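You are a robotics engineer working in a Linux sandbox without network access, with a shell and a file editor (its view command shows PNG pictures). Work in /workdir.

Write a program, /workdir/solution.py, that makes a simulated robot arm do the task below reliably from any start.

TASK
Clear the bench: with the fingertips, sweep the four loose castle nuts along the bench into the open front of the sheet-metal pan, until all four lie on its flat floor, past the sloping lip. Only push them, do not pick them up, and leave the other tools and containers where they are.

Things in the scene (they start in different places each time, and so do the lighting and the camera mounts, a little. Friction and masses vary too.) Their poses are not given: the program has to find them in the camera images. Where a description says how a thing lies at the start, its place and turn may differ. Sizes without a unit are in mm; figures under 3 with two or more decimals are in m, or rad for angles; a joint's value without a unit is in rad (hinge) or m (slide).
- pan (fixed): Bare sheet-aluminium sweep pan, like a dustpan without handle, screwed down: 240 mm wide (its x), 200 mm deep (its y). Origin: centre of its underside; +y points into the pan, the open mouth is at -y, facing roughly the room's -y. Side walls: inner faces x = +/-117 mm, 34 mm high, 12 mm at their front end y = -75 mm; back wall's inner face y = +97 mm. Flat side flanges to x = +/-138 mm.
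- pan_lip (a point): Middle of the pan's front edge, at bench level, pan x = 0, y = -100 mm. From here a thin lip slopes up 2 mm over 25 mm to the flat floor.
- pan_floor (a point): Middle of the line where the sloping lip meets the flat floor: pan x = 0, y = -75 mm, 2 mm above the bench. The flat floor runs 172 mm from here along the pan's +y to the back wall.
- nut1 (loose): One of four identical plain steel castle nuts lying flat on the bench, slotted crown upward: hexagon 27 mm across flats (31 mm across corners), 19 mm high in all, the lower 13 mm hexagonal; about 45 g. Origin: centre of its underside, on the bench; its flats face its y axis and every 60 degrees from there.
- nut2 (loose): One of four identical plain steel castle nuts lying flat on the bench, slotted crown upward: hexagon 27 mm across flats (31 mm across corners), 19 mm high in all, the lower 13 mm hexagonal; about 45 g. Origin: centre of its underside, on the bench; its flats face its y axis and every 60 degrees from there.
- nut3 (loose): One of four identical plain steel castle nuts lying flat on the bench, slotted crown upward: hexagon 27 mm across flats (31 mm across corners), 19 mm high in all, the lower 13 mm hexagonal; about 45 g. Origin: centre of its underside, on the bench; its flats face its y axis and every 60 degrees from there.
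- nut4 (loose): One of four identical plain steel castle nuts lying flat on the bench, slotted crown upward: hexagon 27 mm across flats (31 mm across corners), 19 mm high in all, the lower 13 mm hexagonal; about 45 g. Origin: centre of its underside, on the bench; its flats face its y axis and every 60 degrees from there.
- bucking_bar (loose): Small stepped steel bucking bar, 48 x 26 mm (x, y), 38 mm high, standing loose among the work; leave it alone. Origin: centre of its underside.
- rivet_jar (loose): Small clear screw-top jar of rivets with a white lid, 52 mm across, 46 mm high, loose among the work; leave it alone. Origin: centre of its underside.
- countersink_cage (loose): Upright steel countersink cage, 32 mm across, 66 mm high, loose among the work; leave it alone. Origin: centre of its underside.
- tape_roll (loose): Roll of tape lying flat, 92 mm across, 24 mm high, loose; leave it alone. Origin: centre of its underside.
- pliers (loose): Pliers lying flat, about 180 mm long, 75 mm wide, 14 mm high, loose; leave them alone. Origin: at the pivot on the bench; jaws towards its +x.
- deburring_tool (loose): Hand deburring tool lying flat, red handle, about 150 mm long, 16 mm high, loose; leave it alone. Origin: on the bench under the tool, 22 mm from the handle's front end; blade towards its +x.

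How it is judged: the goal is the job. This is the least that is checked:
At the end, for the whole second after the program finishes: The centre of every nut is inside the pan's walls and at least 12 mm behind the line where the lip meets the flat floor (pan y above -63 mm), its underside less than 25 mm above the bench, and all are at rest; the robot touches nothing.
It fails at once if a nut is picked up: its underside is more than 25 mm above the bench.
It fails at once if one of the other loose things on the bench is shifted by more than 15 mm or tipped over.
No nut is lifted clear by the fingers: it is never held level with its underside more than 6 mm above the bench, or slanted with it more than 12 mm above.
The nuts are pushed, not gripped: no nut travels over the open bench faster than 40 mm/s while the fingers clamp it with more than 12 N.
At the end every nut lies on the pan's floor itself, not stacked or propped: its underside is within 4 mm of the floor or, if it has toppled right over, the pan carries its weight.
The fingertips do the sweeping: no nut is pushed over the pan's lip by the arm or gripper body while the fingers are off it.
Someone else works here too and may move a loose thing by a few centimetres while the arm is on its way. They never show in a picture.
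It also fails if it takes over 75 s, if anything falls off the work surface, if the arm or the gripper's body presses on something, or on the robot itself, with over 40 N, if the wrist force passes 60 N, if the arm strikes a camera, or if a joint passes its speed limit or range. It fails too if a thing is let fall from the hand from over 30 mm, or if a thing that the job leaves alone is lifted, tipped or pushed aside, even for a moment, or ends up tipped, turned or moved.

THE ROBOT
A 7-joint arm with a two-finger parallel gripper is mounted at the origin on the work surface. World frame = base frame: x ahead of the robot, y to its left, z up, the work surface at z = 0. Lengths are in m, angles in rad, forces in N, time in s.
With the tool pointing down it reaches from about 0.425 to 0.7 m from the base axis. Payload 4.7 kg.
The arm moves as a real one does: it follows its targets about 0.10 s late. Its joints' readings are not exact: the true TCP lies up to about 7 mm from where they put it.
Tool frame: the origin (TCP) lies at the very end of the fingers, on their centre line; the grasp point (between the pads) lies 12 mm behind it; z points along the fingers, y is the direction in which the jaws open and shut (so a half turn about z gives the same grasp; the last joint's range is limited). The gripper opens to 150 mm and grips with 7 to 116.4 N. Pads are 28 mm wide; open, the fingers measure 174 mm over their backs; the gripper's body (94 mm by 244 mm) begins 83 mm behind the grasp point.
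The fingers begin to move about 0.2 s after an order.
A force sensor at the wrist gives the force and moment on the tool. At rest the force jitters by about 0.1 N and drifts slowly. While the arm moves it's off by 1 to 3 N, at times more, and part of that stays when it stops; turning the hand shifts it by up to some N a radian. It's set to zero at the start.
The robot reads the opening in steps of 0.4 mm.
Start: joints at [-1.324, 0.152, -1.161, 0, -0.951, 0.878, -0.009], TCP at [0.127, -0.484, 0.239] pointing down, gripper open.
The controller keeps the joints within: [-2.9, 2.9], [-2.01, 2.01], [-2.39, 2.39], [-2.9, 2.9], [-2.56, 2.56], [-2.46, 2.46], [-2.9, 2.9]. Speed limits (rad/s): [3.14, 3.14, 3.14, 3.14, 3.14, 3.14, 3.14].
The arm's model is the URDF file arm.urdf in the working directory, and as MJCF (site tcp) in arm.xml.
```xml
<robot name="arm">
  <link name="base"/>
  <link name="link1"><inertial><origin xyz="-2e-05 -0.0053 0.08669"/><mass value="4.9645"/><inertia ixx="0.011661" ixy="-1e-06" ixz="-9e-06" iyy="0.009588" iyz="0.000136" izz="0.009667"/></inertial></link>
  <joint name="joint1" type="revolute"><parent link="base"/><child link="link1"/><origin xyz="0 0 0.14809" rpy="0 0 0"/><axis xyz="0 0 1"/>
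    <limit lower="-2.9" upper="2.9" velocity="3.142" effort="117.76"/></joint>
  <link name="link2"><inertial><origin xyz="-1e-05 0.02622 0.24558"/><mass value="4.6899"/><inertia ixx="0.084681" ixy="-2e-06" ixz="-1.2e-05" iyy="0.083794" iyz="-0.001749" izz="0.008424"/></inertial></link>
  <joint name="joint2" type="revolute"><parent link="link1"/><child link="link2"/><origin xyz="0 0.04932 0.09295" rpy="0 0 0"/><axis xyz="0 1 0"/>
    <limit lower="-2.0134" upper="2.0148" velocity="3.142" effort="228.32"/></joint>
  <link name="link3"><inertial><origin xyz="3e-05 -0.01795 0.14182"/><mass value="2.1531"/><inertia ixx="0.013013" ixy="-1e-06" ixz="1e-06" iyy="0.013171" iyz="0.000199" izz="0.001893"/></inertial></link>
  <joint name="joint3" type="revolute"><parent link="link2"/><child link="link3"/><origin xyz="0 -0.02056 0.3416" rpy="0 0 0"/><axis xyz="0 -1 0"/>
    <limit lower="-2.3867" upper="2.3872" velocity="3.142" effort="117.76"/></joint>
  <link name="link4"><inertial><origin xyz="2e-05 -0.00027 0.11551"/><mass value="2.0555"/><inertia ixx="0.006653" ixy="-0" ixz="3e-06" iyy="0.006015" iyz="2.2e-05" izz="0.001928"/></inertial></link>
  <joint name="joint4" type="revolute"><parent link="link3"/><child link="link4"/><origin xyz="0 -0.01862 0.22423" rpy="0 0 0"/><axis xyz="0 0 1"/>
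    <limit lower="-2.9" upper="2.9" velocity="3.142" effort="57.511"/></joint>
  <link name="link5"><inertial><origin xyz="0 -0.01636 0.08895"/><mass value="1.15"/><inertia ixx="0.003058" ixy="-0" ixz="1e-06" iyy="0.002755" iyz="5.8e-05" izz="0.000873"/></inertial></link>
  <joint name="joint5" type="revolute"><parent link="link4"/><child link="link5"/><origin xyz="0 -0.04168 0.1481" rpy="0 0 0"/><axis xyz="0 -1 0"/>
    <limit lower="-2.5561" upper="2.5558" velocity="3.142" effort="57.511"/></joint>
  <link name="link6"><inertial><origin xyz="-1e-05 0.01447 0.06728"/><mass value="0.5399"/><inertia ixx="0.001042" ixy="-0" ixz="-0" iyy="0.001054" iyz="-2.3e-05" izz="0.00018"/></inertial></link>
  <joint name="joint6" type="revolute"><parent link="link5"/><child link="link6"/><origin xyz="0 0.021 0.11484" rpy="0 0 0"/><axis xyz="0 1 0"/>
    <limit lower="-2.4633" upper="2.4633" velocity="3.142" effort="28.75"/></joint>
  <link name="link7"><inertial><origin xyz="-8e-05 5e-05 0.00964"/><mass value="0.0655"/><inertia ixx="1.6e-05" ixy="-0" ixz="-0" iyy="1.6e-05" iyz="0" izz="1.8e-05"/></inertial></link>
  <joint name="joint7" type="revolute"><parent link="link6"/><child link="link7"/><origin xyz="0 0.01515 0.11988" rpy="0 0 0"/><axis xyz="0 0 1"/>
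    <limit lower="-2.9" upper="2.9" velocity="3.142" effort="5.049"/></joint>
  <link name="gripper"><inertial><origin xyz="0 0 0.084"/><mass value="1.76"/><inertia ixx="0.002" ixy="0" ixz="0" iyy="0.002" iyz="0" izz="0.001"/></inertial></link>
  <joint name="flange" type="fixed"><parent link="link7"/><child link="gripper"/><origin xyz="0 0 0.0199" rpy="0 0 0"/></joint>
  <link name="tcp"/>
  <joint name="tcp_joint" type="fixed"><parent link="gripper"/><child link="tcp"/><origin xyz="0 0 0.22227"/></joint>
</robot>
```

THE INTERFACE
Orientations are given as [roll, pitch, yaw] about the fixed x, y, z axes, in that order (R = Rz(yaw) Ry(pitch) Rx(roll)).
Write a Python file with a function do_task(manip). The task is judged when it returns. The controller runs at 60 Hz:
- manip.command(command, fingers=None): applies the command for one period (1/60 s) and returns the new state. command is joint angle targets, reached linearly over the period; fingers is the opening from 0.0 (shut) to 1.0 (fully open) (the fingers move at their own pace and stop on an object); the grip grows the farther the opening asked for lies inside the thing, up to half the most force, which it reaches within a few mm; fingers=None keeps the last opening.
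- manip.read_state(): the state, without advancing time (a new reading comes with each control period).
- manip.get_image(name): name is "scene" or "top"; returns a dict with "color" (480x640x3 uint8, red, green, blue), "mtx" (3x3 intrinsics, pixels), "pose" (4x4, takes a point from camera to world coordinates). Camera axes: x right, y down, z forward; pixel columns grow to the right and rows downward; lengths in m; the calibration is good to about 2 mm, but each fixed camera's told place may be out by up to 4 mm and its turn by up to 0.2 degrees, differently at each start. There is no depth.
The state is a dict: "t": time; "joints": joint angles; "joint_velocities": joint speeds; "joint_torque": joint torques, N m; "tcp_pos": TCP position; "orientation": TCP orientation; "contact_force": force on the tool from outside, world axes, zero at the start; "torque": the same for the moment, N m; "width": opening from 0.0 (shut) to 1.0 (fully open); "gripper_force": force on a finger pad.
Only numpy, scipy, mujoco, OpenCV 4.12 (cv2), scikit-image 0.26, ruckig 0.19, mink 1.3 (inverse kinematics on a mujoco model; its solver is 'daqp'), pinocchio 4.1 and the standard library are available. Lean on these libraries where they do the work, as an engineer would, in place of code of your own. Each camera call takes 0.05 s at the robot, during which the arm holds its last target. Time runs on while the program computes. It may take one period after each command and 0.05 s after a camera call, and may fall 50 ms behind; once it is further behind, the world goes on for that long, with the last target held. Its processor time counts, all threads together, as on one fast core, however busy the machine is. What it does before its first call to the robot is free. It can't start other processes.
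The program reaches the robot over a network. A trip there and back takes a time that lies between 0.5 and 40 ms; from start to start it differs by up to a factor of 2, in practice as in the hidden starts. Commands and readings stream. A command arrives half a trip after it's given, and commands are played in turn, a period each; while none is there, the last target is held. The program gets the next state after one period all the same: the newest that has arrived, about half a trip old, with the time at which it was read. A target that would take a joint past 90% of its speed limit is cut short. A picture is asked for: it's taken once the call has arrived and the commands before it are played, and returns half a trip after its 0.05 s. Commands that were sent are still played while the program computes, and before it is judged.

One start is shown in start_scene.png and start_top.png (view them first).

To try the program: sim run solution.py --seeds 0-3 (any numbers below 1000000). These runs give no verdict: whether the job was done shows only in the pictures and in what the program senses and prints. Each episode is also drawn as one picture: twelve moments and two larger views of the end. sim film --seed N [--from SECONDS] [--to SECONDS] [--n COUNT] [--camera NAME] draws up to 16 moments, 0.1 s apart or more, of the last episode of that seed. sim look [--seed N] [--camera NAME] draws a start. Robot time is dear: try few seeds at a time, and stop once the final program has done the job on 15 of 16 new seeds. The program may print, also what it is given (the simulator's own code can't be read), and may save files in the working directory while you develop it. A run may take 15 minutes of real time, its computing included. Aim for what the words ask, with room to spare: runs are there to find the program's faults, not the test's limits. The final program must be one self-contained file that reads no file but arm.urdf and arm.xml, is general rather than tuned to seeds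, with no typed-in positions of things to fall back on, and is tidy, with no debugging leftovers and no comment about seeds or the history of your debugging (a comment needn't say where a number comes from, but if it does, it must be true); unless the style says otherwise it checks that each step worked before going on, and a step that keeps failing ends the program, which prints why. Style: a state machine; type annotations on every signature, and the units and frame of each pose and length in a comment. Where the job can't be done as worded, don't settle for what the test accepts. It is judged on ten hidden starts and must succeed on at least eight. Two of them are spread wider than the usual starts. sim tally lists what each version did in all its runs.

View /workdir/start_scene.png

View /workdir/start_top.png

```bash
cd /workdir; ls -la; cat arm.xml; sim --help; nproc
```

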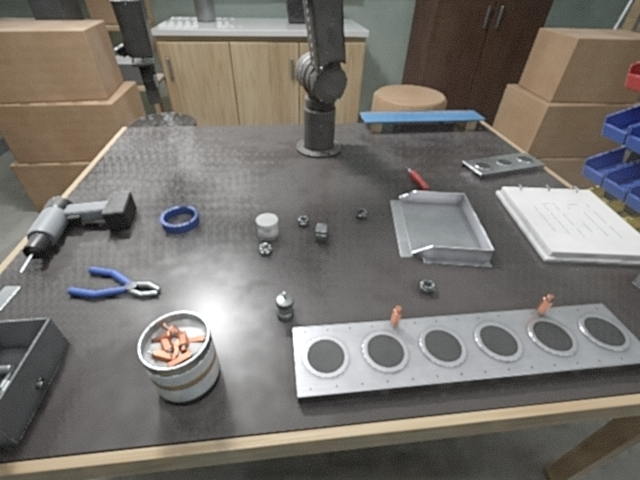

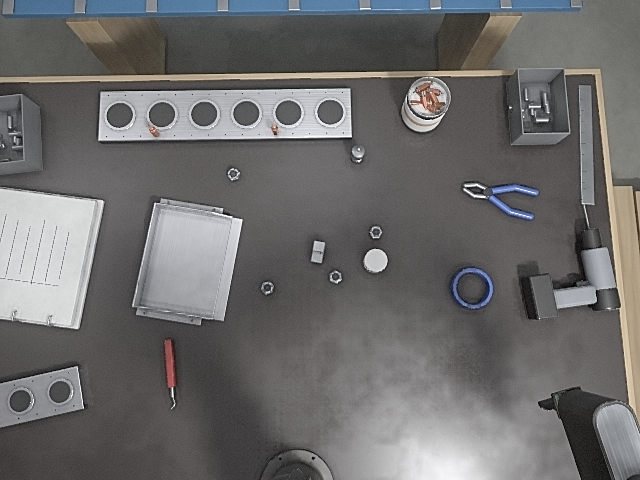

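```text
total 876
drwxr-xr-x  3 agent agent   4096 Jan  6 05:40 .
drwxr-xr-x 23 root  root    4096 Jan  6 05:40 ..
-rw-r--r--  1 agent agent   3478 Jan  1  1970 arm.urdf
-rw-r--r--  1 agent agent   2418 Jan  1  1970 arm.xml
drwxr-xr-x  2 agent agent   4096 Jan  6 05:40 pics
-rw-r--r--  1 agent agent 435510 Jan  1  1970 start_scene.png
-rw-r--r--  1 agent agent 436900 Jan  1  1970 start_top.png
<mujoco model="arm">
  <compiler angle="radian" eulerseq="XYZ"/>
  <worldbody>
    <body name="link1" pos="0 0 0.14809" euler="0 0 0">
      <joint name="joint1" axis="0 0 1" range="-2.9 2.9" armature="0.675"/>
      <inertial pos="-2e-05 -0.0053 0.08669" mass="4.9645" fullinertia="0.011661 0.009588 0.009667 -1e-06 -9e-06 0.000136"/>
      <body name="link2" pos="0 0.04932 0.09295" euler="0 0 0">
        <joint name="joint2" axis="0 1 0" range="-2.0134 2.0148" armature="1.33"/>
        <inertial pos="-1e-05 0.02622 0.24558" mass="4.6899" fullinertia="0.084681 0.083794 0.008424 -2e-06 -1.2e-05 -0.001749"/>
        <body name="link3" pos="0 -0.02056 0.3416" euler="0 0 0">
          <joint name="joint3" axis="0 -1 0" range="-2.3867 2.3872" armature="0.522"/>
          <inertial pos="3e-05 -0.01795 0.14182" mass="2.1531" fullinertia="0.013013 0.013171 0.001893 -1e-06 1e-06 0.000199"/>
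          <body name="link4" pos="0 -0.01862 0.22423" euler="0 0 0">
            <joint name="joint4" axis="0 0 1" range="-2.9 2.9" armature="0.102"/>
            <inertial pos="2e-05 -0.00027 0.11551" mass="2.0555" fullinertia="0.006653 0.006015 0.001928 -0 3e-06 2.2e-05"/>
            <body name="link5" pos="0 -0.04168 0.1481" euler="0 0 0">
              <joint name="joint5" axis="0 -1 0" range="-2.5561 2.5558" armature="0.101"/>
              <inertial pos="0 -0.01636 0.08895" mass="1.15" fullinertia="0.003058 0.002755 0.000873 -0 1e-06 5.8e-05"/>
              <body name="link6" pos="0 0.021 0.11484" euler="0 0 0">
                <joint name="joint6" axis="0 1 0" range="-2.4633 2.4633" armature="0.0482"/>
                <inertial pos="-1e-05 0.01447 0.06728" mass="0.5399" fullinertia="0.001042 0.001054 0.00018 -0 -0 -2.3e-05"/>
                <body name="link7" pos="0 0.01515 0.11988" euler="0 0 0">
                  <joint name="joint7" axis="0 0 1" range="-2.9 2.9" armature="0.00786"/>
                  <inertial pos="-8e-05 5e-05 0.00964" mass="0.0655" fullinertia="1.6e-05 1.6e-05 1.8e-05 -0 -0 0"/>
                  <body name="gripper" pos="0 0 0.0199" euler="0 0 0">
                    <inertial pos="0 0 0.084" mass="1.76" diaginertia="0.002 0.002 0.001"/>
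                    <site name="tcp" pos="0 0 0.22227"/>
                  </body>
                </body>
              </body>
            </body>
          </body>
        </body>
      </body>
    </body>
  </worldbody>
</mujoco>usage: sim [-h] {run,look,film,tally} ...

positional arguments:
  {run,look,film,tally}

options:
  -h, --help            show this help message and exit
4
```

```bash
cd /workdir; for c in run look film tally; do sim $c --help; done; time sim look --seed 1 --camera top; ls pics
```

```text
usage: sim run [-h] [--seeds SEEDS] [--film] program

positional arguments:
  program

options:
  -h, --help     show this help message and exit
  --seeds SEEDS
  --film
usage: sim look [-h] [--seed SEED] [--camera CAMERA]

options:
  -h, --help       show this help message and exit
  --seed SEED
  --camera CAMERA
usage: sim film [-h] [--seed SEED] [--from START] [--to STOP] [--n N]
                [--camera CAMERA]

options:
  -h, --help       show this help message and exit
  --seed SEED
  --from START
  --to STOP
  --n N
  --camera CAMERA
usage: sim tally [-h] [program]

positional arguments:
  program

options:
  -h, --help  show this help message and exit
picture: /workdir/pics/look_1.png
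look_1.png

real	0m1.633s
user	0m0.015s
sys	0m0.011s
```

```bash
cd /workdir; for s in 2 3 4 5 6 7 8 9 10 11 12; do sim look --seed $s --camera top >/dev/null; done; python3 -c "
import cv2,numpy as np
ims=[cv2.imread(f'pics/look_{s}.png') for s in range(1,13)]
print(ims[0].shape)
cv2.imwrite('m1.png',np.vstack([np.hstack(ims[i:i+2]) for i in (0,2,4)]))
cv2.imwrite('m2.png',np.vstack([np.hstack(ims[i:i+2]) for i in (6,8,10)]))
"
```

View /workdir/m1.png

View /workdir/m2.png

```text
(480, 640, 3)
```

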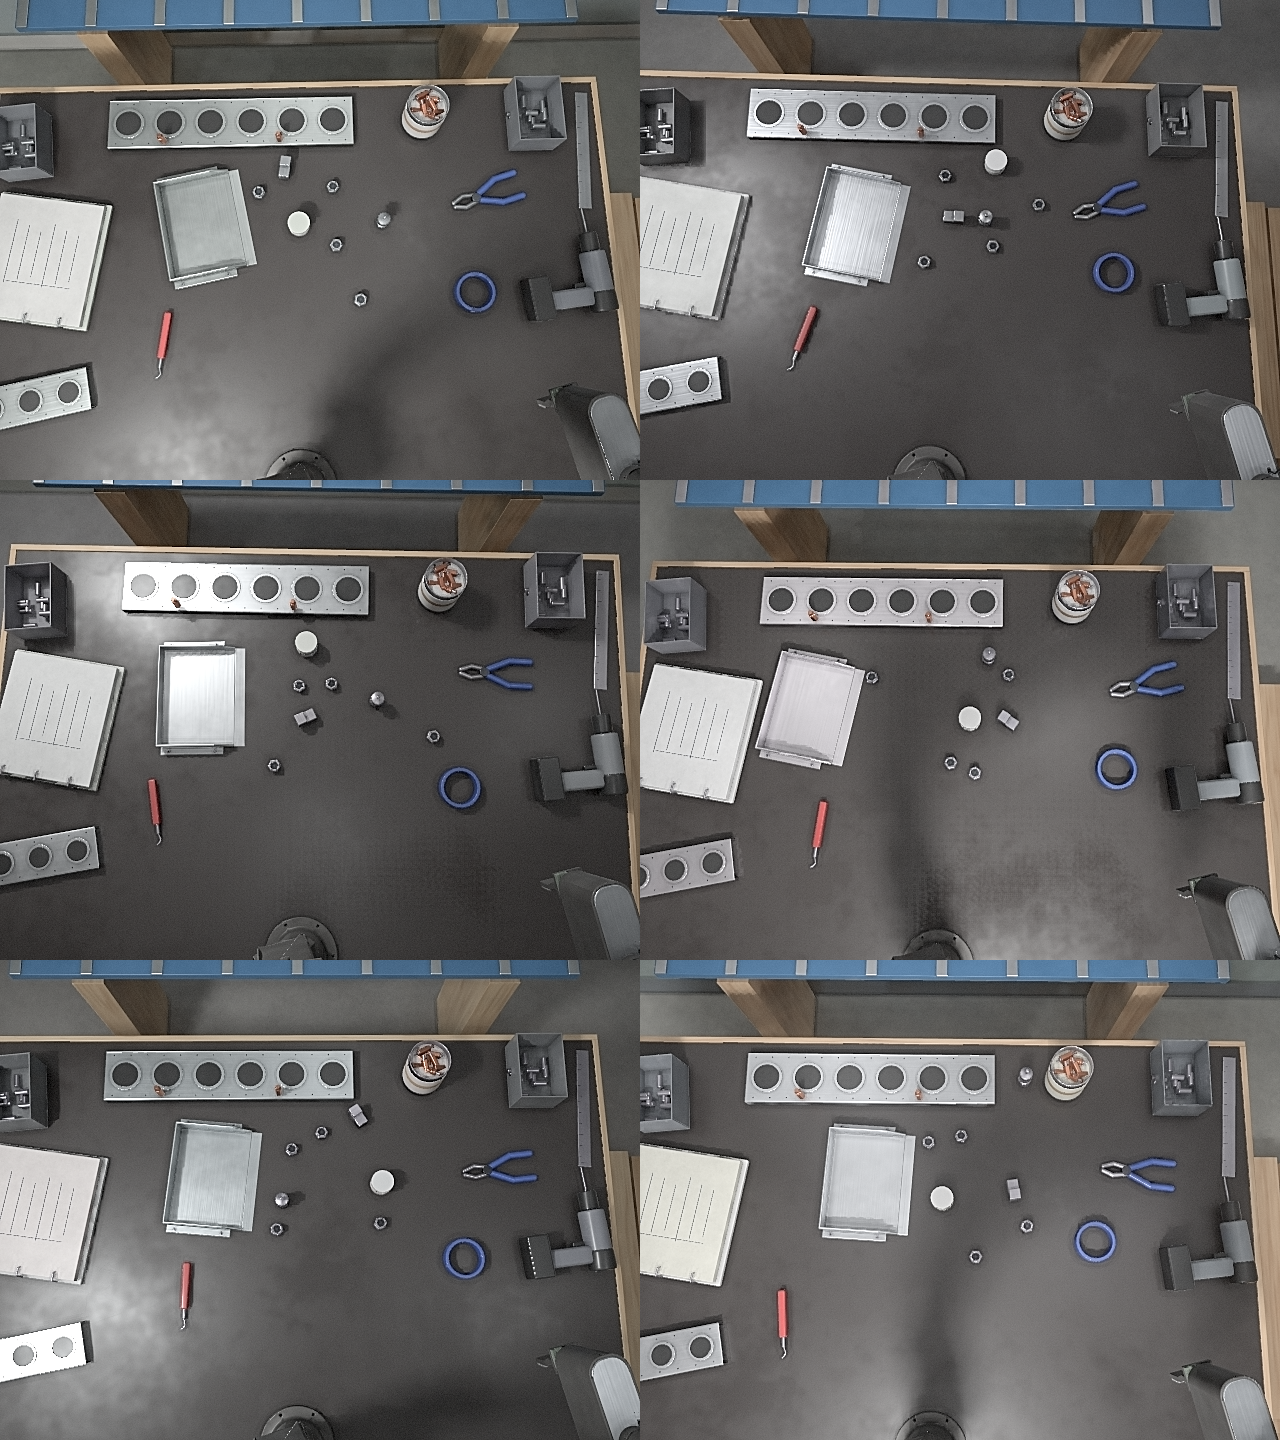

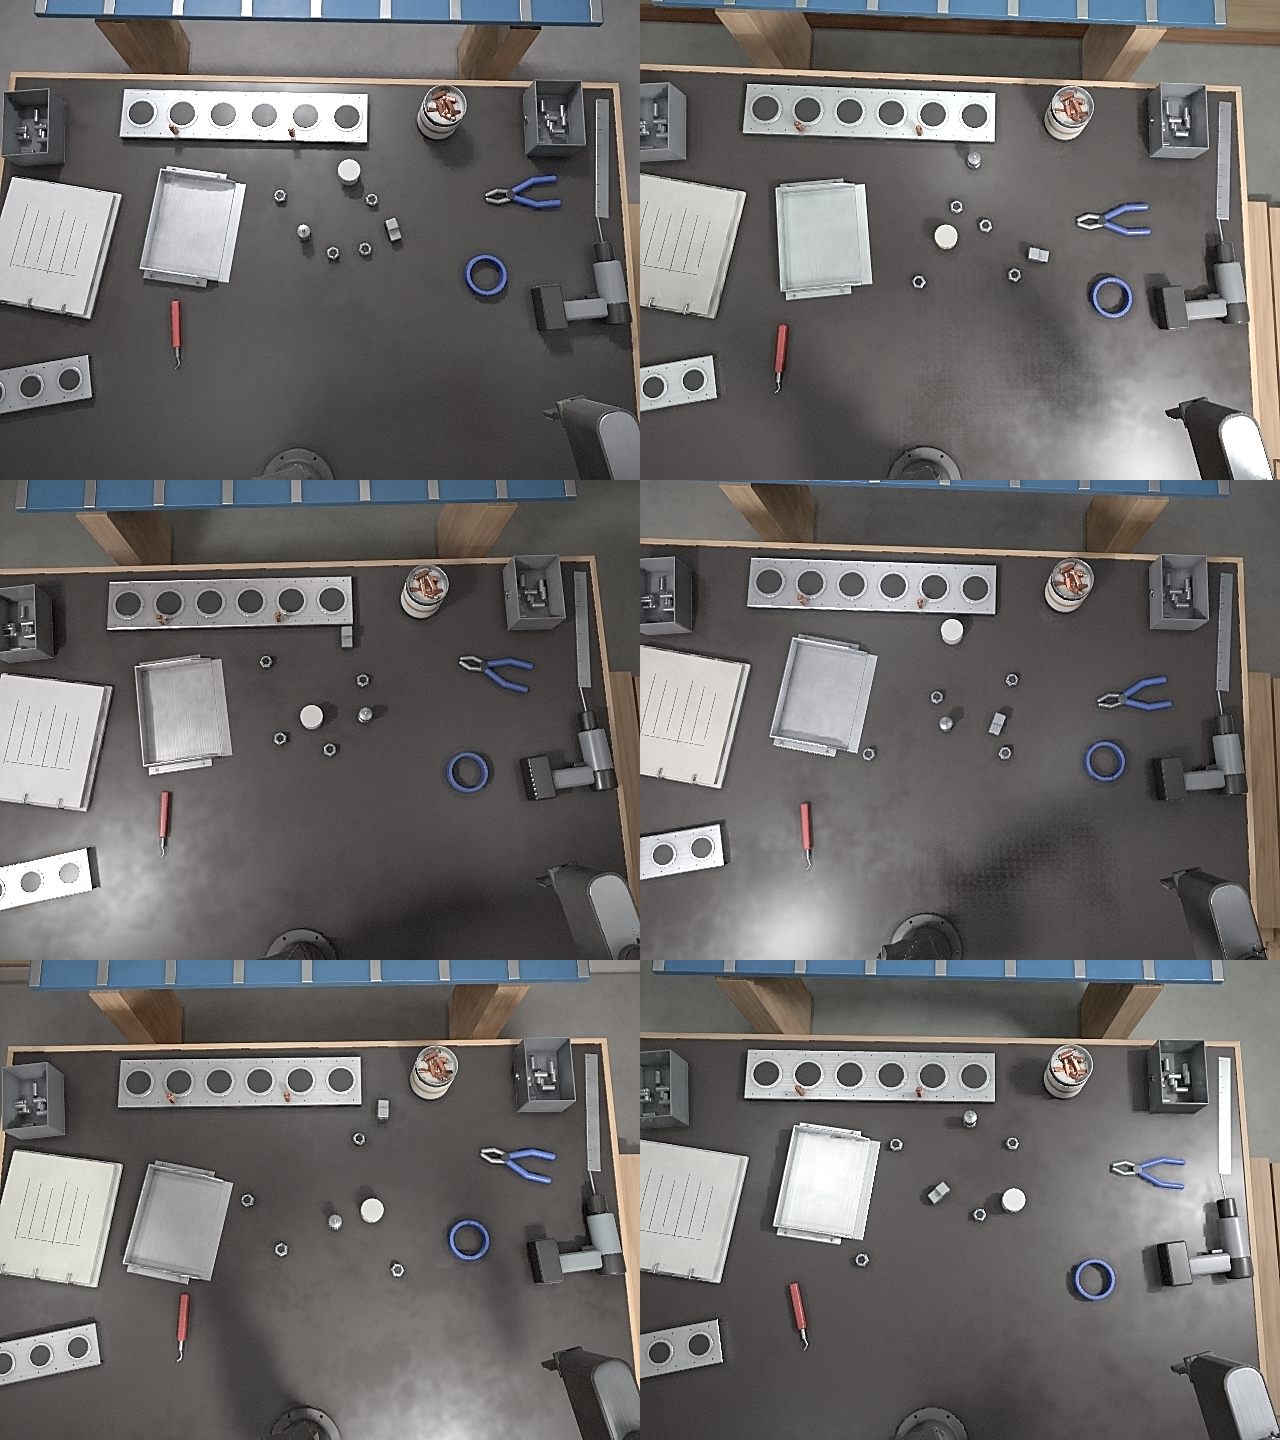

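```bash
cd /workdir; mkdir -p dev data; cat > dev/grab.py <<'E'
import numpy as np, pickle, os, time
def do_task(manip):
    d={n:[manip.get_image(n) for _ in range(2)] for n in ('top','scene')}
    d['state']=manip.read_state()
    h=int(abs(d['top'][0]['pose'][0,3])*1e7)
    pickle.dump(d,open(f'/workdir/data/g_{h}.pkl','wb'))
    print(h, d['top'][0]['pose'].round(3), d['top'][0]['mtx'], d['scene'][0]['pose'].round(3), d['scene'][0]['mtx'],d['state'])
E
time sim run dev/grab.py --seeds 0-1; ls data pics
```

```text
seed 0: ran (1.55 s)
  peaks (forces smoothed over 0.04 s; joint_speed as a share of its limit): {'wrist_N': 4.56, 'joint_speed': 0.02}
  printed:
    3657346 [[-0.006 -0.987  0.16   0.366]
     [-1.     0.006 -0.003 -0.07 ]
     [ 0.002 -0.16  -0.987  1.167]
     [ 0.     0.     0.     1.   ]] [[502.74556565   0.         325.44793786]
     [  0.         502.74556565 238.63548282]
     [  0.           0.           1.        ]] [[ 0.148  0.625 -0.766  1.136]
     [ 0.989 -0.09   0.118 -0.15 ]
     [ 0.005 -0.775 -0.632  0.521]
     [ 0.     0.     0.     1.   ]] [[333.11599165   0.         314.39013978]
     [  0.         333.11599165 238.63423336]
     [  0.           0.           1.        ]] {'t': 0.2417, 'joints': array([-1.32490746,  0.1579722 , -1.17027523,  0.00442149, -0.95611485,
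            0.87369568, -0.00934145]), 'joint_velocities': array([-0.00291226,  0.02482916, -0.02912881, -0.00044519, -0.00420725,
           -0.01764244, -0.00104977]), 'joint_torque': array([-3.40861653e-03, -2.85745084e+01,  2.28721319e+01, -8.85228581e-01,
            2.83795372e+00, -3.51522774e-02,  3.76611226e-03]), 'tcp_pos': array([ 0.12711926, -0.47951732,  0.23062474]), 'orientation': array([ 3.1371464 , -0.01642206,  1.82716043]), 'contact_force': array([ 0.01184986, -0.57420885,  4.20029449]), 'torque': array([-0.07714947, -0.02152974, -0.00329489]), 'gripper_force': 0.0, 'width': 1.0010669511869832}
seed 1: ran (1.58 s)
  peaks (forces smoothed over 0.04 s; joint_speed as a share of its limit): {'wrist_N': 4.56, 'joint_speed': 0.02}
  printed:
    3507022 [[-2.00e-02 -9.85e-01  1.69e-01  3.51e-01]
     [-1.00e+00  2.00e-02 -1.00e-03 -6.00e-02]
     [-3.00e-03 -1.69e-01 -9.86e-01  1.19e+00]
     [ 0.00e+00  0.00e+00  0.00e+00  1.00e+00]] [[502.74556565   0.         325.44793786]
     [  0.         502.74556565 238.63548282]
     [  0.           0.           1.        ]] [[ 0.196  0.589 -0.784  1.138]
     [ 0.981 -0.112  0.161 -0.172]
     [ 0.007 -0.8   -0.6    0.485]
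     [ 0.     0.     0.     1.   ]] [[333.11599165   0.         314.39013978]
     [  0.         333.11599165 238.63423336]
     [  0.           0.           1.        ]] {'t': 0.275, 'joints': array([-1.32493795,  0.15882693, -1.17119269,  0.00447502, -0.95629948,
            0.87364622, -0.00927159]), 'joint_velocities': array([ 2.17859209e-05,  1.58103210e-02, -2.17723191e-02,  2.36801387e-03,
           -1.03449389e-02,  9.28736318e-03, -2.69448073e-05]), 'joint_torque': array([ 9.85596101e-04, -2.86043082e+01,  2.28684391e+01, -8.82005883e-01,
            2.83427314e+00, -2.87583883e-02,  2.14417761e-04]), 'tcp_pos': array([ 0.1270324 , -0.47913572,  0.2297801 ]), 'orientation': array([ 3.13707584, -0.01832909,  1.82707471]), 'contact_force': array([ 0.49504333, -0.0829151 ,  1.56223343]), 'torque': array([-0.03126052, -0.02321169, -0.00083483]), 'gripper_force': 0.0, 'width': 1.0010669511869832}
2 run
data:
g_3507022.pkl
g_3657346.pkl

pics:
look_1.png
look_10.png
look_11.png
look_12.png
look_2.png
look_3.png
look_4.png
look_5.png
look_6.png
look_7.png
look_8.png
look_9.png

real	0m2.741s
user	0m0.026s
sys	0m0.000s
```

```bash
cd /workdir; cat > dev/probe.py <<'E'
import numpy as np, pickle, mujoco
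from scipy.spatial.transform import Rotation as Ro
m=mujoco.MjModel.from_xml_path('/workdir/arm.xml'); d=mujoco.MjData(m)
def ik(q,p,yaw):
    q=q.copy(); Rt=Ro.from_euler('xyz',[np.pi,0,yaw]).as_matrix()
    for _ in range(4):
        d.qpos[:]=q; mujoco.mj_kinematics(m,d); mujoco.mj_comPos(m,d)
        J=np.zeros((6,7)); mujoco.mj_jacSite(m,d,J[:3],J[3:],0)
        e=np.r_[p-d.site_xpos[0],Ro.from_matrix(Rt@d.site_xmat[0].reshape(3,3).T).as_rotvec()]
        q+=J.T@np.linalg.solve(J@J.T+1e-6*np.eye(6),e)
    return q
def do_task(manip):
    log=[];ims=[]
    s=manip.read_state(); S={'q':np.array([-1.324,0.152,-1.161,0,-0.951,0.878,-0.009]),'x':np.array([0.127,-0.484,0.239,1.827])}
    def go(x,T,f=None,stop=None):
        x0=S['x'].copy(); n=int(T*60)
        for i in range(1,n+1):
            u=i/n; u=u if stop else u**3*(10-15*u+6*u*u)
            S['x']=x0+(np.array(x)-x0)*u; S['q']=ik(S['q'],S['x'][:3],S['x'][3])
            s=manip.command(S['q'],f); log.append((S['x'].copy(),S['q'].copy(),s))
            if stop and stop(s): return
    def snap(): ims.append((manip.get_image('scene'),manip.get_image('top'),manip.read_state()))
    go(S['x'],1); snap()
    go([0.45,-0.25,0.2,np.pi],1.5,0.0); go([0.76,-0.12,0.15,np.pi],1.5); go(S['x'],.7); snap()
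    go(S['x'],1,0.2); snap()
    go([0.76,-0.12,0.15,np.pi/2],1.2,0.0); go(S['x'],.7); snap()
    go([0.45,-0.2,0.15,np.pi],1.5)
    for p in ([0.40,-0.2],[0.40,0.0],[0.62,-0.2]):
        go(p+[0.12,np.pi],1); go(p+[0.025,np.pi],.8); go(S['x'],.6); snap()
        f0=log[-1][2]['contact_force'][2]
        go(p+[-0.02,np.pi],2.2,stop=lambda s:s['contact_force'][2]-f0>6)
        go(S['x'],.5); snap(); go(p+[0.12,np.pi],.8)
    pickle.dump((log,ims),open('/workdir/data/probe.pkl','wb'))
E
sim run dev/probe.py --seeds 0; cat > dev/p1.py <<'E'
import pickle,numpy as np,cv2
log,ims=pickle.load(open('data/probe.pkl','rb'))
np.set_printoptions(precision=4,suppress=True,linewidth=200)
for x,q,s in log[::12]: print(round(s['t'],2),x,(s['tcp_pos']-x[:3])*1000,s['contact_force'].round(1),round(s['width'],3),((s['joints']-q)*1000).round(1))
o=[]
for sc,tp,s in ims[1:4]:
    p=np.linalg.inv(sc['pose'])@np.r_[s['tcp_pos'],1]; u=sc['mtx']@p[:3]; u=(u[:2]/u[2]); print(u,p)
    o.append(sc['color'][:,:,::-1])
o.append(ims[5][0]['color'][:,:,::-1])
cv2.imwrite('m1.png',np.vstack([np.hstack(o[:2]),np.hstack(o[2:])]))
E
python3 dev/p1.py; python3 -c "import matplotlib"
```

View /workdir/m1.png

```text
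seed 0: ran (27.06 s, 0.06 s of it while the program computed)
  peaks (forces smoothed over 0.04 s; joint_speed as a share of its limit): {'wrist_N': 25.23, 'joint_speed': 0.77}
seed 0 drawn, picture: /workdir/pics/film_3_0.png
1 run
0.01 [ 0.127 -0.484  0.239  1.827] [-0.0991  5.3298 -9.4005] [ 0.  -0.1  1. ] 1.001 [ -1.6   6.1 -13.2   4.5  -5.6  -5.   -0.5]
0.21 [ 0.127 -0.484  0.239  1.827] [ 0.0517  4.7535 -7.8851] [-0.2  0.2  4. ] 1.001 [ -1.5   5.1 -11.    4.4  -5.   -3.8  -0.5]
0.41 [ 0.127 -0.484  0.239  1.827] [-0.3704  1.945  -4.3639] [-0.  -0.5  3.2] 1.001 [-1.5  4.2 -4.7  2.  -1.9 -1.3 -0.5]
0.61 [ 0.127 -0.484  0.239  1.827] [-0.0819  0.6135 -1.3376] [ 0.1 -0.2  3. ] 1.001 [-0.6  1.4 -1.3  0.8 -0.8 -0.5 -0.1]
0.81 [ 0.127 -0.484  0.239  1.827] [ 0.0622  0.2293 -0.3701] [ 0.2 -0.3  2.9] 1.001 [-0.   0.3 -0.4  0.3 -0.3 -0.2 -0. ]
1.13 [ 0.127 -0.484  0.239  1.827] [ 0.044   0.0588 -0.0371] [ 0.3 -0.2  2.9] 1.001 [ 0.1  0.  -0.1  0.1 -0.1  0.  -0. ]
1.33 [ 0.1347 -0.4784  0.2381  1.8585] [-7.0096 -5.3225  1.777 ] [-0.3 -0.4  2.3] 1.001 [-16.3   7.5  11.7  -0.1   3.1   5.7  12. ]
1.53 [ 0.1706 -0.4524  0.2337  2.0044] [-25.3985 -20.9652   6.6123] [-2.3 -0.9  2.3] 0.771 [-55.2  21.1  35.3  -8.4  11.3  14.6  40. ]
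1.73 [ 0.2358 -0.4052  0.2259  2.2698] [-36.0324 -30.5071   8.3649] [-1.3 -0.6  3.1] 0.478 [-94.   18.2  36.1  -3.1   9.3  16.7  57.8]
1.93 [ 0.3153 -0.3476  0.2163  2.5933] [-39.4007 -33.5244   9.27  ] [-0.6 -0.7  3.6] 0.182 [-109.4   -6.6   13.9   -0.8   -0.6   10.2   63.2]
2.13 [ 0.3874 -0.2953  0.2076  2.887 ] [-36.0721 -22.5646   7.5824] [-2.8 -0.6  2.7] 0.005 [-83.7 -34.8 -18.   -0.7 -13.1   5.2  58.6]
2.33 [ 0.4339 -0.2616  0.2019  3.0762] [-19.9197  -9.4623   4.1906] [-0.7  1.5  2.8] 0.002 [-37.1 -32.8 -25.1  -0.3 -11.5  -3.9  30.2]
2.53 [ 0.4495 -0.2504  0.2001  3.1395] [-3.5707  0.8109  2.1841] [-3.1 -0.8  3.2] 0.002 [ -1.6 -14.6 -10.9  -0.5  -4.2  -5.2   5.2]
2.73 [ 0.4513 -0.2495  0.1998  3.1416] [-0.852   1.2644  0.9915] [-3.4 -2.2  2.7] 0.002 [ 2.  -5.5 -3.8 -0.8 -1.6 -1.6 -4.1]
2.93 [ 0.4707 -0.2413  0.1967  3.1416] [-17.4113  -7.3244   2.497 ] [-4.4 -1.   3.3] 0.002 [-27.5 -25.1 -21.7  -0.8 -10.4   0.8 -21.7]
3.13 [ 0.5202 -0.2205  0.1887  3.1416] [-31.3815 -15.7959   4.7939] [-5.1 -3.4  2.9] 0.002 [-48.8 -57.9 -55.8  -1.1 -22.6 -16.4 -40.1]
3.33 [ 0.5921 -0.1904  0.1771  3.1416] [-40.8828 -20.5529   6.2476] [-3.6 -2.8  2.7] 0.002 [-54.4 -89.7 -98.1  -0.6 -35.7 -39.5 -46. ]
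3.53 [ 0.6675 -0.1588  0.1649  3.1416] [-39.9686 -20.6888   5.6169] [-2.3 -1.8  1.9] 0.002 [ -45.1 -107.9 -133.7   -0.4  -48.1  -69.   -37.9]
3.73 [ 0.7261 -0.1342  0.1555  3.1416] [-26.4674 -14.6689   2.8472] [-2.7 -2.   2.9] 0.002 [ -26.8 -104.3 -142.    -0.5  -62.1 -100.7  -23.7]
3.93 [ 0.7553 -0.122   0.1508  3.1416] [-8.9063 -0.7052 -1.0479] [-2.2 -0.5  2.2] 0.002 [ -2.7 -64.3 -92.5  -0.3 -60.4 -91.1  -9.7]
4.13 [ 0.76   -0.12    0.15    3.1416] [ 0.9756  3.0493 -3.8647] [-2.1 -1.9  2.6] 0.002 [  4.3  -3.6 -11.9  -0.4  -9.7 -18.5  -1.1]
4.33 [ 0.76   -0.12    0.15    3.1416] [ 1.2169  1.9625 -0.8282] [-3.1 -2.1  3.4] 0.002 [ 3.   1.4  0.6 -0.5 -0.1 -2.5  0. ]
4.53 [ 0.76   -0.12    0.15    3.1416] [ 0.4577  2.02   -0.9271] [-3.  -1.8  3.1] 0.002 [ 3.   1.5  0.6 -0.5 -0.1 -0.5 -0. ]
4.73 [ 0.76   -0.12    0.15    3.1416] [ 0.0829  0.5881 -1.0079] [-3.1 -2.1  3.2] 0.002 [ 1.   1.6  0.5 -0.5 -0.2 -0.2 -0. ]
5.06 [ 0.76   -0.12    0.15    3.1416] [-0.0723 -0.2667 -0.9475] [-3.1 -1.9  3.1] 0.002 [-0.1  1.6  0.6 -0.5 -0.1 -0.1 -0. ]
5.26 [ 0.76   -0.12    0.15    3.1416] [-0.0512  0.0573 -1.0294] [-3.1 -2.1  3.2] 0.094 [-0.1  1.6  0.5  0.3 -0.1 -0.   0. ]
5.46 [ 0.76   -0.12    0.15    3.1416] [-0.0434  0.1184 -1.0394] [-3.2 -2.   3.1] 0.199 [-0.1  1.6  0.5  0.5 -0.1 -0.  -0. ]
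5.66 [ 0.76   -0.12    0.15    3.1416] [-0.0545  0.1397 -1.104 ] [-3.  -1.9  2.9] 0.199 [-0.1  1.7  0.4  0.5 -0.1 -0.1  0. ]
5.86 [ 0.76   -0.12    0.15    3.1416] [ 0.025   0.0533 -0.0856] [-3.1 -1.8  3.1] 0.199 [-0.2  0.4  0.5  0.5 -0.1  0.1  0. ]
6.19 [ 0.76   -0.12    0.15    3.1292] [0.1764 0.0571 0.2256] [-3.1 -2.   2.8] 0.199 [ -0.1   0.1   0.5   0.5   0.6   0.4 -11.5]
6.39 [ 0.76   -0.12    0.15    2.9551] [0.1491 0.0492 0.2101] [-3.  -1.9  2.9] 0.11 [  -0.1    0.1    0.4    0.4    0.5    0.5 -110.1]
6.59 [ 0.76   -0.12    0.15    2.5581] [0.1713 0.0549 0.1983] [-2.8 -1.4  2.6] 0.002 [  -0.1    0.1    0.5    0.5    0.6    0.4 -217.1]
6.79 [ 0.76  -0.12   0.15   2.077] [0.1713 0.0621 0.2197] [-1.4 -0.7  2.8] 0.002 [  -0.1    0.1    0.4    0.5    0.6    0.4 -243.1]
6.99 [ 0.76   -0.12    0.15    1.7112] [0.1955 0.0526 0.2344] [ 0.3 -0.4  3.3] 0.002 [  -0.1    0.1    0.5    0.5    0.6    0.4 -158. ]
7.19 [ 0.76   -0.12    0.15    1.5755] [0.162  0.0788 0.2325] [ 0.9 -0.2  3.3] 0.002 [ -0.1   0.1   0.5   0.5   0.6   0.5 -40. ]
7.39 [ 0.76   -0.12    0.15    1.5708] [0.2107 0.0678 0.2468] [ 0.9 -0.6  3.1] 0.002 [-0.1  0.   0.5  0.5  0.6  0.4  5. ]
7.59 [ 0.76   -0.12    0.15    1.5708] [0.1945 0.0741 0.2344] [ 1.  -0.6  3. ] 0.002 [-0.1  0.1  0.5  0.5  0.6  0.4  4.3]
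7.79 [ 0.76   -0.12    0.15    1.5708] [0.1744 0.0802 0.2559] [ 1.1 -0.5  2.9] 0.002 [-0.1  0.   0.5  0.5  0.6  0.5  1.9]
8.12 [ 0.76   -0.12    0.15    1.5708] [0.1865 0.0592 0.2331] [ 1.1 -0.5  3. ] 0.002 [-0.1  0.1  0.5  0.5  0.6  0.5  0.5]
8.32 [ 0.7526 -0.1219  0.15    1.6085] [7.3943 1.8908 2.243 ] [ 1.5 -1.1  4.2] 0.002 [ 3.8 38.4 57.   0.5 44.7 57.6 31.2]
8.53 [ 0.7182 -0.1308  0.15    1.7828] [23.4663  6.4545  2.3645] [1.9 0.7 2.5] 0.002 [ 13.9  97.  141.7   0.6  72.6 110.3 113.8]
8.72 [ 0.6556 -0.1469  0.15    2.0999] [37.9921  9.4529  4.3619] [2.  0.2 3.9] 0.002 [ 24.8 113.2 164.2   0.5  58.5 100.2 193.4]
8.93 [ 0.5793 -0.1666  0.15    2.4864] [43.1288  9.9396  5.5542] [-1.7 -0.5  3.7] 0.002 [ 33.6 103.4 143.5   0.5  43.3  73.  230. ]
9.12 [ 0.51   -0.1845  0.15    2.8373] [33.3991  8.4933  6.069 ] [-3.9 -0.6  3.6] 0.002 [ 33.9  76.4 102.    0.5  30.3  55.2 195.2]
9.32 [ 0.4654 -0.196   0.15    3.0635] [17.0705 -1.9787  6.157 ] [-4.  -3.2  2.8] 0.002 [ 12.5  39.3  55.6  -3.5  18.   32.  115. ]
9.53 [ 0.4505 -0.1999  0.15    3.1391] [ 3.2195 -2.9198  6.0198] [-4.4 -2.1  2.8] 0.002 [-3.   5.3 18.2  0.3  6.7 17.  23.3]
9.72 [ 0.4493 -0.2     0.1496  3.1416] [-0.255  -3.8321  4.4059] [-2.8 -2.1  2.5] 0.002 [-7.8 -2.7  6.5  0.5  2.5  7.7 -4.9]
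9.93 [ 0.4407 -0.2     0.1444  3.1416] [ 5.0119 -2.1935  4.221 ] [-2.8 -2.2  3.2] 0.002 [-0.2 11.5 21.5  0.5  3.4 11.8  1.8]
10.12 [ 0.4234 -0.2     0.1341  3.1416] [10.255   2.3766  5.7218] [-2.5 -1.5  2.8] 0.002 [13.3 19.8 33.5  0.6  4.1 17.6  6.9]
10.32 [ 0.4071 -0.2     0.1243  3.1416] [9.229  4.9329 4.7899] [-3.1 -1.7  3.2] 0.002 [18.1 15.9 26.9  0.5  2.9 15.5  6.2]
10.53 [ 0.4003 -0.2     0.1202  3.1416] [3.2492 2.7525 1.5531] [-3.7 -2.2  3. ] 0.002 [8.3 4.7 8.2 0.5 0.8 5.2 2. ]
10.72 [ 0.4    -0.2     0.1177  3.1416] [0.446  0.4354 2.4283] [-3.1 -2.3  3.6] 0.002 [ 0.9 -1.2  4.5  0.5 -1.5  3.7 -0.2]
10.93 [ 0.4    -0.2     0.0905  3.1416] [-0.2809  0.304  19.216 ] [-3.4 -2.3  5. ] 0.002 [ -0.2 -15.7  30.5   0.5 -17.   26.4  -0.2]
11.12 [ 0.4    -0.2     0.048   3.1416] [-0.3636  0.2674 22.8137] [-3.5 -2.3  3.2] 0.002 [ -0.3 -22.8  32.7   0.5 -21.9  31.9  -0.2]
11.32 [ 0.4    -0.2     0.0259  3.1416] [-0.8994  0.5726  8.6499] [-3.9 -2.3  1.5] 0.002 [ -0.3 -11.   10.2   0.6 -10.   12.1  -0.2]
11.53 [ 0.4    -0.2     0.025   3.1416] [ 0.1599 -0.0097  0.7953] [-3.1 -2.   2.9] 0.002 [-0.3 -1.4  0.5  0.5 -0.7  0.3 -0.2]
11.72 [ 0.4    -0.2     0.025   3.1416] [ 0.3977 -0.133   0.4949] [-3.1 -1.9  3.3] 0.002 [-0.3 -0.7  0.5  0.5 -0.2 -0.2 -0.2]
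11.93 [ 0.4    -0.2     0.025   3.1416] [ 0.2958 -0.0896  0.303 ] [-3.1 -1.9  3.2] 0.002 [-0.4 -0.2  0.5  0.5 -0.2 -0.2 -0.2]
12.25 [ 0.4    -0.2     0.0226  3.1416] [-0.1351  0.1501  1.8024] [-3.3 -1.5  3.6] 0.002 [-0.3 -2.2  2.2  0.5 -1.7  3.1 -0.2]
12.45 [ 0.4    -0.2     0.0185  3.1416] [-0.1003  0.1333  1.905 ] [-3.4 -1.9  3.3] 0.002 [-0.3 -2.2  2.4  0.5 -1.9  3.1 -0.2]
12.65 [ 0.4    -0.2     0.0144  3.1416] [-0.1692 -0.3299  2.0013] [-3.1 -2.   3.3] 0.002 [-0.3 -2.3  2.6 -0.5 -2.   3.  -0.2]
12.85 [ 0.4    -0.2     0.0103  3.1416] [-0.1837 -0.3233  2.0226] [-3.3 -2.1  3.3] 0.002 [-0.3 -2.4  2.6 -0.5 -2.1  3.  -0.2]
13.05 [ 0.4    -0.2     0.0062  3.1416] [-0.1336 -0.268   2.0373] [-3.  -2.2  3.3] 0.002 [-0.2 -2.5  2.6 -0.4 -2.1  2.9 -0.2]
13.25 [ 0.4    -0.2     0.0022  3.1416] [-0.1665 -0.2691  2.0269] [-3.2 -2.   3.1] 0.002 [-0.2 -2.5  2.5 -0.5 -2.2  2.9 -0.2]
13.45 [ 0.4    -0.2    -0.0019  3.1416] [-0.1392 -0.2943  2.0591] [-3.4 -1.6  3.5] 0.002 [-0.3 -2.6  2.5 -0.5 -2.2  2.9 -0.2]
13.65 [ 0.4    -0.2    -0.0033  3.1416] [-0.07   -0.3744  2.2487] [-6.2 -0.2 19.5] 0.002 [-0.3 -2.3  3.2 -0.5 -1.7  4.2 -0.3]
13.85 [ 0.4    -0.2    -0.0033  3.1416] [-0.0868 -0.3357  2.2194] [-6.3 -0.3 19.8] 0.002 [-0.3 -2.3  3.2 -0.5 -1.7  4.3 -0.3]
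14.18 [ 0.4    -0.2    -0.0032  3.1416] [-0.0654 -0.3461  2.149 ] [-6.4 -0.3 19.7] 0.002 [-0.3 -2.2  3.1 -0.5 -1.6  4.1 -0.2]
14.38 [ 0.4    -0.2     0.0155  3.1416] [ -0.0926  -0.3216 -16.3712] [-2.8 -2.4  5.6] 0.002 [ -0.3  19.4 -21.1  -0.5  17.7 -23.2  -0.2]
14.57 [ 0.4    -0.2     0.0679  3.1416] [ -4.2619   1.8222 -34.8571] [-2.8 -2.2  2.4] 0.002 [ -0.3  32.4 -52.3  -0.4  29.6 -43.2  -0.2]
14.78 [ 0.4    -0.2     0.112   3.1416] [ -0.8628   0.0518 -23.9479] [-2.9 -2.1  5.3] 0.002 [ -0.3  16.1 -41.4  -0.5  19.9 -34.1  -0.2]
14.97 [ 0.4    -0.1999  0.12    3.1416] [-0.5534 -0.196  -4.7776] [-3.3 -1.7  4.3] 0.002 [-0.5  3.5 -8.  -0.5  4.  -5.2 -0.1]
15.18 [ 0.4    -0.1827  0.12    3.1416] [ -1.6222 -16.2212  -0.7545] [-3.  -1.9  2.2] 0.002 [-34.   16.7  14.3  -0.5   5.5   4.4 -24.7]
15.38 [ 0.4    -0.1247  0.12    3.1416] [  3.0617 -39.0549   3.4527] [-3.1 -4.3  3.3] 0.002 [-79.5  30.5  35.9  -3.7  11.1   5.2 -65.9]
15.57 [ 0.4    -0.0523  0.12    3.1416] [  4.6227 -39.6902   3.8762] [-3.2 -2.7  3.4] 0.002 [-92.3  18.   24.6  -0.8   7.1   2.4 -79.2]
15.78 [ 0.4    -0.0071  0.12    3.1416] [  1.7929 -16.6625   3.9547] [-3.5 -1.4  3. ] 0.002 [-41.    1.8  10.6  -0.2   1.2   7.6 -45. ]
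15.97 [0.4    0.     0.1199 3.1416] [1.7507 0.6734 3.3219] [-2.9  0.2  3.1] 0.002 [ 1.8 -0.7  6.9 -0.   0.4  4.6 -3.3]
16.18 [0.4    0.     0.1055 3.1416] [-0.0953  1.0639 12.5583] [-3.  -2.   4.4] 0.002 [  3.   -8.5  22.8  -0.3 -11.7  18.    0.6]
16.38 [0.4    0.     0.0651 3.1416] [-0.1192  1.0475 23.5341] [-3.5 -2.6  3.6] 0.002 [  3.  -20.9  38.7  -0.3 -22.9  34.5   0.6]
16.57 [0.4    0.     0.0311 3.1416] [-1.1934  1.0799 15.7002] [-3.6 -2.2  2. ] 0.002 [  3.  -18.4  22.4  -0.3 -18.4  23.5   0.7]
16.77 [0.4    0.     0.025  3.1416] [-0.7369  0.401   1.6085] [-3.3 -2.   2.2] 0.002 [ 1.3 -2.8  1.6 -0.3 -2.7  2.5  0.6]
16.98 [0.4    0.     0.025  3.1416] [ 0.4036 -0.0277  0.5795] [-3.1 -2.2  3.2] 0.002 [ 0.3 -0.8  0.6 -0.3 -0.3  0.   0.7]
17.18 [0.4    0.     0.025  3.1416] [ 0.4008 -0.1384  0.3983] [-3.1 -2.   3.3] 0.002 [-0.  -0.3  0.7 -0.3 -0.1  0.   0.6]
17.5 [0.4    0.     0.0243 3.1416] [-0.1678 -0.1367  0.5734] [-3.2 -2.3  3.2] 0.002 [-0.1 -0.9  0.6 -0.2 -0.7  1.   0.1]
17.7 [0.4    0.     0.0202 3.1416] [-0.2087 -0.153   1.8859] [-3.5 -1.8  3.1] 0.002 [-0.1 -2.3  2.6 -0.3 -2.3  3.1  0. ]
17.9 [0.4    0.     0.0161 3.1416] [-0.0962 -0.171   1.942 ] [-3.  -1.6  3. ] 0.002 [-0.1 -2.4  2.7 -0.3 -2.3  3.   0. ]
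18.1 [0.4    0.     0.012  3.1416] [-0.0275 -0.152   2.0118] [-3.2 -2.   3.3] 0.002 [-0.1 -2.5  2.8 -0.3 -2.3  3.1 -0. ]
18.3 [0.4    0.     0.008  3.1416] [ 0.0171 -0.1673  2.037 ] [-2.7 -2.1  3.3] 0.002 [-0.1 -2.5  2.8 -0.3 -2.3  3.  -0. ]
18.5 [0.4    0.     0.0039 3.1416] [ 0.0181 -0.1577  2.0437] [-3.2 -2.1  3.3] 0.002 [-0.1 -2.6  2.7 -0.3 -2.3  3.   0. ]
18.7 [ 0.4     0.     -0.0002  3.1416] [ 0.0069 -0.1662  2.051 ] [-3.  -2.   3.1] 0.002 [-0.1 -2.7  2.7 -0.3 -2.4  3.  -0. ]
18.9 [ 0.4     0.     -0.0036  3.1416] [ 0.1169 -0.1818  2.6881] [-5.9 -2.1 20.5] 0.002 [-0.1 -3.1  3.9 -0.3 -2.6  4.8 -0. ]
19.1 [ 0.4     0.     -0.0036  3.1416] [ 0.105  -0.1581  2.6215] [-7.4 -2.1 24.9] 0.002 [-0.1 -2.7  4.1 -0.3 -2.3  5.2 -0. ]
19.3 [ 0.4     0.     -0.0036  3.1416] [ 0.0995 -0.1752  2.6486] [-7.6 -2.1 24.9] 0.002 [-0.1 -2.8  4.1 -0.3 -2.4  5.2  0. ]
19.63 [0.4    0.     0.0008 3.1416] [ 0.1301 -0.1846 -1.744 ] [-7.4 -2.  24.9] 0.002 [-0.1  3.2 -1.5 -0.3  2.9 -1.2  0. ]
19.83 [0.4    0.     0.0392 3.1416] [ -3.0331  -0.149  -30.7898] [-3.7 -2.2 -0.7] 0.002 [ -0.2  33.6 -46.   -0.3  29.1 -45.1  -0. ]
20.03 [0.4    0.     0.0941 3.1416] [ -2.2593  -0.1213 -32.3382] [-3.3 -2.1  3.3] 0.002 [ -0.1  25.9 -55.6  -0.3  29.6 -44.9  -0.1]
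20.23 [0.4    0.     0.1194 3.1416] [ -0.5269  -0.179  -13.1412] [-3.3 -2.1  4.5] 0.002 [ -0.2   8.4 -24.3  -0.3  12.  -17.7   0. ]
20.43 [ 0.4042 -0.0038  0.12    3.1416] [-5.374   3.6391 -2.8099] [-3.6 -1.   2.7] 0.002 [  8.9  -8.7 -14.2  -0.1  -2.4  -3.4   8.3]
20.63 [ 0.4462 -0.042   0.12    3.1416] [-29.0406  25.0022   0.5601] [-5.6 -0.5  2.5] 0.002 [ 51.2 -78.4 -72.    1.1 -30.9 -20.   48.5]
20.83 [ 0.5237 -0.1125  0.12    3.1416] [-42.9771  39.3896   1.1893] [-4.4 -1.1  3.5] 0.002 [  59.  -129.1 -139.     0.9  -45.1  -51.5   56. ]
21.03 [ 0.5932 -0.1756  0.12    3.1416] [-31.4636  29.2269   0.5025] [-3.2 -2.1  2.9] 0.002 [  31.8 -111.6 -139.     0.7  -39.7  -71.    32.2]
21.23 [ 0.6194 -0.1995  0.12    3.1416] [-10.2097  -2.8088  -1.2025] [-0.4 -4.4  3. ] 0.002 [ -6.3 -34.  -47.5  -4.1 -14.9 -35.8   8. ]
21.43 [ 0.62   -0.2     0.1166  3.1416] [-1.8538 -6.3843  2.6389] [-3.5 -2.9  3.5] 0.002 [-10.6  -2.5   3.1   0.6  -4.4  -1.6  -0. ]
21.63 [ 0.62   -0.2     0.0871  3.1416] [ 0.3388 -3.8321 23.9669] [-2.8 -1.7  5.6] 0.002 [-5.9 -9.1 40.9  0.7 -8.3 37.3 -0.2]
21.83 [ 0.62   -0.2     0.0449  3.1416] [-0.0876 -0.5875 25.0518] [-2.  -1.5  3.3] 0.002 [ -1.4 -12.8  39.1   0.8 -12.3  41.   -0.2]
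22.03 [ 0.62   -0.2     0.0255  3.1416] [-0.4896  0.1212  8.4251] [-3.4 -1.6  1.9] 0.002 [-0.6 -4.3 13.4  0.8 -5.1 15.6 -0.2]
22.23 [ 0.62   -0.2     0.025   3.1416] [0.4888 0.0589 1.4455] [-3.3 -1.9  3.5] 0.002 [-0.2 -0.5  2.5  0.8 -0.1  2.3 -0.2]
22.43 [ 0.62   -0.2     0.025   3.1416] [0.4423 0.2066 0.7393] [-3.  -1.6  3.3] 0.002 [-0.  -0.4  1.   0.8  0.2  0.8 -0.2]
22.63 [ 0.62   -0.2     0.025   3.1416] [0.3132 0.271  0.4318] [-3.1 -1.9  3.1] 0.002 [ 0.  -0.4  0.3  0.8  0.1  0.3 -0.2]
22.97 [ 0.62   -0.2     0.0223  3.1416] [0.2349 0.3195 2.1229] [-3.2 -2.2  3.5] 0.002 [ 0.1 -1.6  2.7  0.8 -1.4  2.5 -0.2]
23.17 [ 0.62   -0.2     0.0182  3.1416] [0.0022 0.3978 1.8564] [-3.2 -1.7  3.1] 0.002 [ 0.1 -1.3  2.5  0.8 -1.3  2.9 -0.2]
23.37 [ 0.62   -0.2     0.0141  3.1416] [0.0686 0.3241 1.968 ] [-3.  -1.7  3.4] 0.002 [ 0.  -1.5  2.4  0.7 -1.3  2.8 -0.2]
23.57 [ 0.62   -0.2     0.01    3.1416] [0.0896 0.345  2.0311] [-2.8 -2.   3.2] 0.002 [ 0.  -1.7  2.4  0.8 -1.3  2.8 -0.2]
23.77 [ 0.62   -0.2     0.0059  3.1416] [0.1329 0.2509 2.0529] [-3.1 -1.3  3.4] 0.002 [ 0.1 -1.7  2.3  0.6 -1.2  2.7 -0.2]
23.97 [ 0.62   -0.2     0.0018  3.1416] [-0.0087 -0.0774  2.0501] [-3.1 -1.8  3. ] 0.002 [ 0.1 -1.7  2.3 -0.3 -1.3  2.7 -0.2]
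24.17 [ 0.62   -0.2    -0.0023  3.1416] [-0.0303 -0.0945  2.0326] [-3.1 -1.9  3.3] 0.002 [ 0.  -1.8  2.2 -0.3 -1.3  2.7 -0.2]
24.37 [ 0.62   -0.2    -0.0043  3.1416] [ 0.149  -0.1219  2.9446] [-5.7 -0.9 15.7] 0.002 [ 0.  -2.6  2.9 -0.2 -0.9  4.3 -0.7]
24.57 [ 0.62   -0.2    -0.0043  3.1416] [ 0.1564 -0.1417  2.9569] [-5.9 -1.1 15.9] 0.002 [ 0.1 -2.7  2.9 -0.3 -0.9  4.3 -0.6]
24.77 [ 0.62   -0.2    -0.0043  3.1416] [ 0.1446 -0.1457  2.9614] [-6.  -1.1 16. ] 0.002 [ 0.  -2.7  2.9 -0.3 -0.9  4.3 -0.6]
25.09 [ 0.62   -0.2     0.0086  3.1416] [ 0.1349 -0.1536 -9.933 ] [-6.  -1.  15.9] 0.002 [  0.    8.4 -11.3  -0.3   7.5 -12.6  -0.7]
25.29 [ 0.62   -0.2     0.0578  3.1416] [ -6.2754   1.9817 -38.8349] [-6.7 -0.8  1.1] 0.002 [  0.   27.7 -49.6  -0.2  18.4 -40.2  -0.3]
25.49 [ 0.62   -0.2     0.1071  3.1416] [  2.0541  -0.7544 -29.0717] [-2.  -1.5  4.3] 0.002 [  0.1  14.3 -46.   -0.3  14.9 -48.5  -0.3]
25.69 [ 0.62   -0.2     0.12    3.1416] [ 1.3579 -0.5665 -7.9197] [-3.9 -2.   4.9] 0.002 [  0.    4.5 -11.7  -0.3   4.6 -13.3  -0.3]
[296.9585 270.7175] [-0.0276  0.0508  0.527   1.    ]
[297.0679 270.2075] [-0.0273  0.0498  0.5259  1.    ]
[297.101  270.2093] [-0.0273  0.0499  0.5259  1.    ]
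Traceback (most recent call last):
  File "<string>", line 1, in <module>
    import matplotlib
ModuleNotFoundError: No module named 'matplotlib'
```

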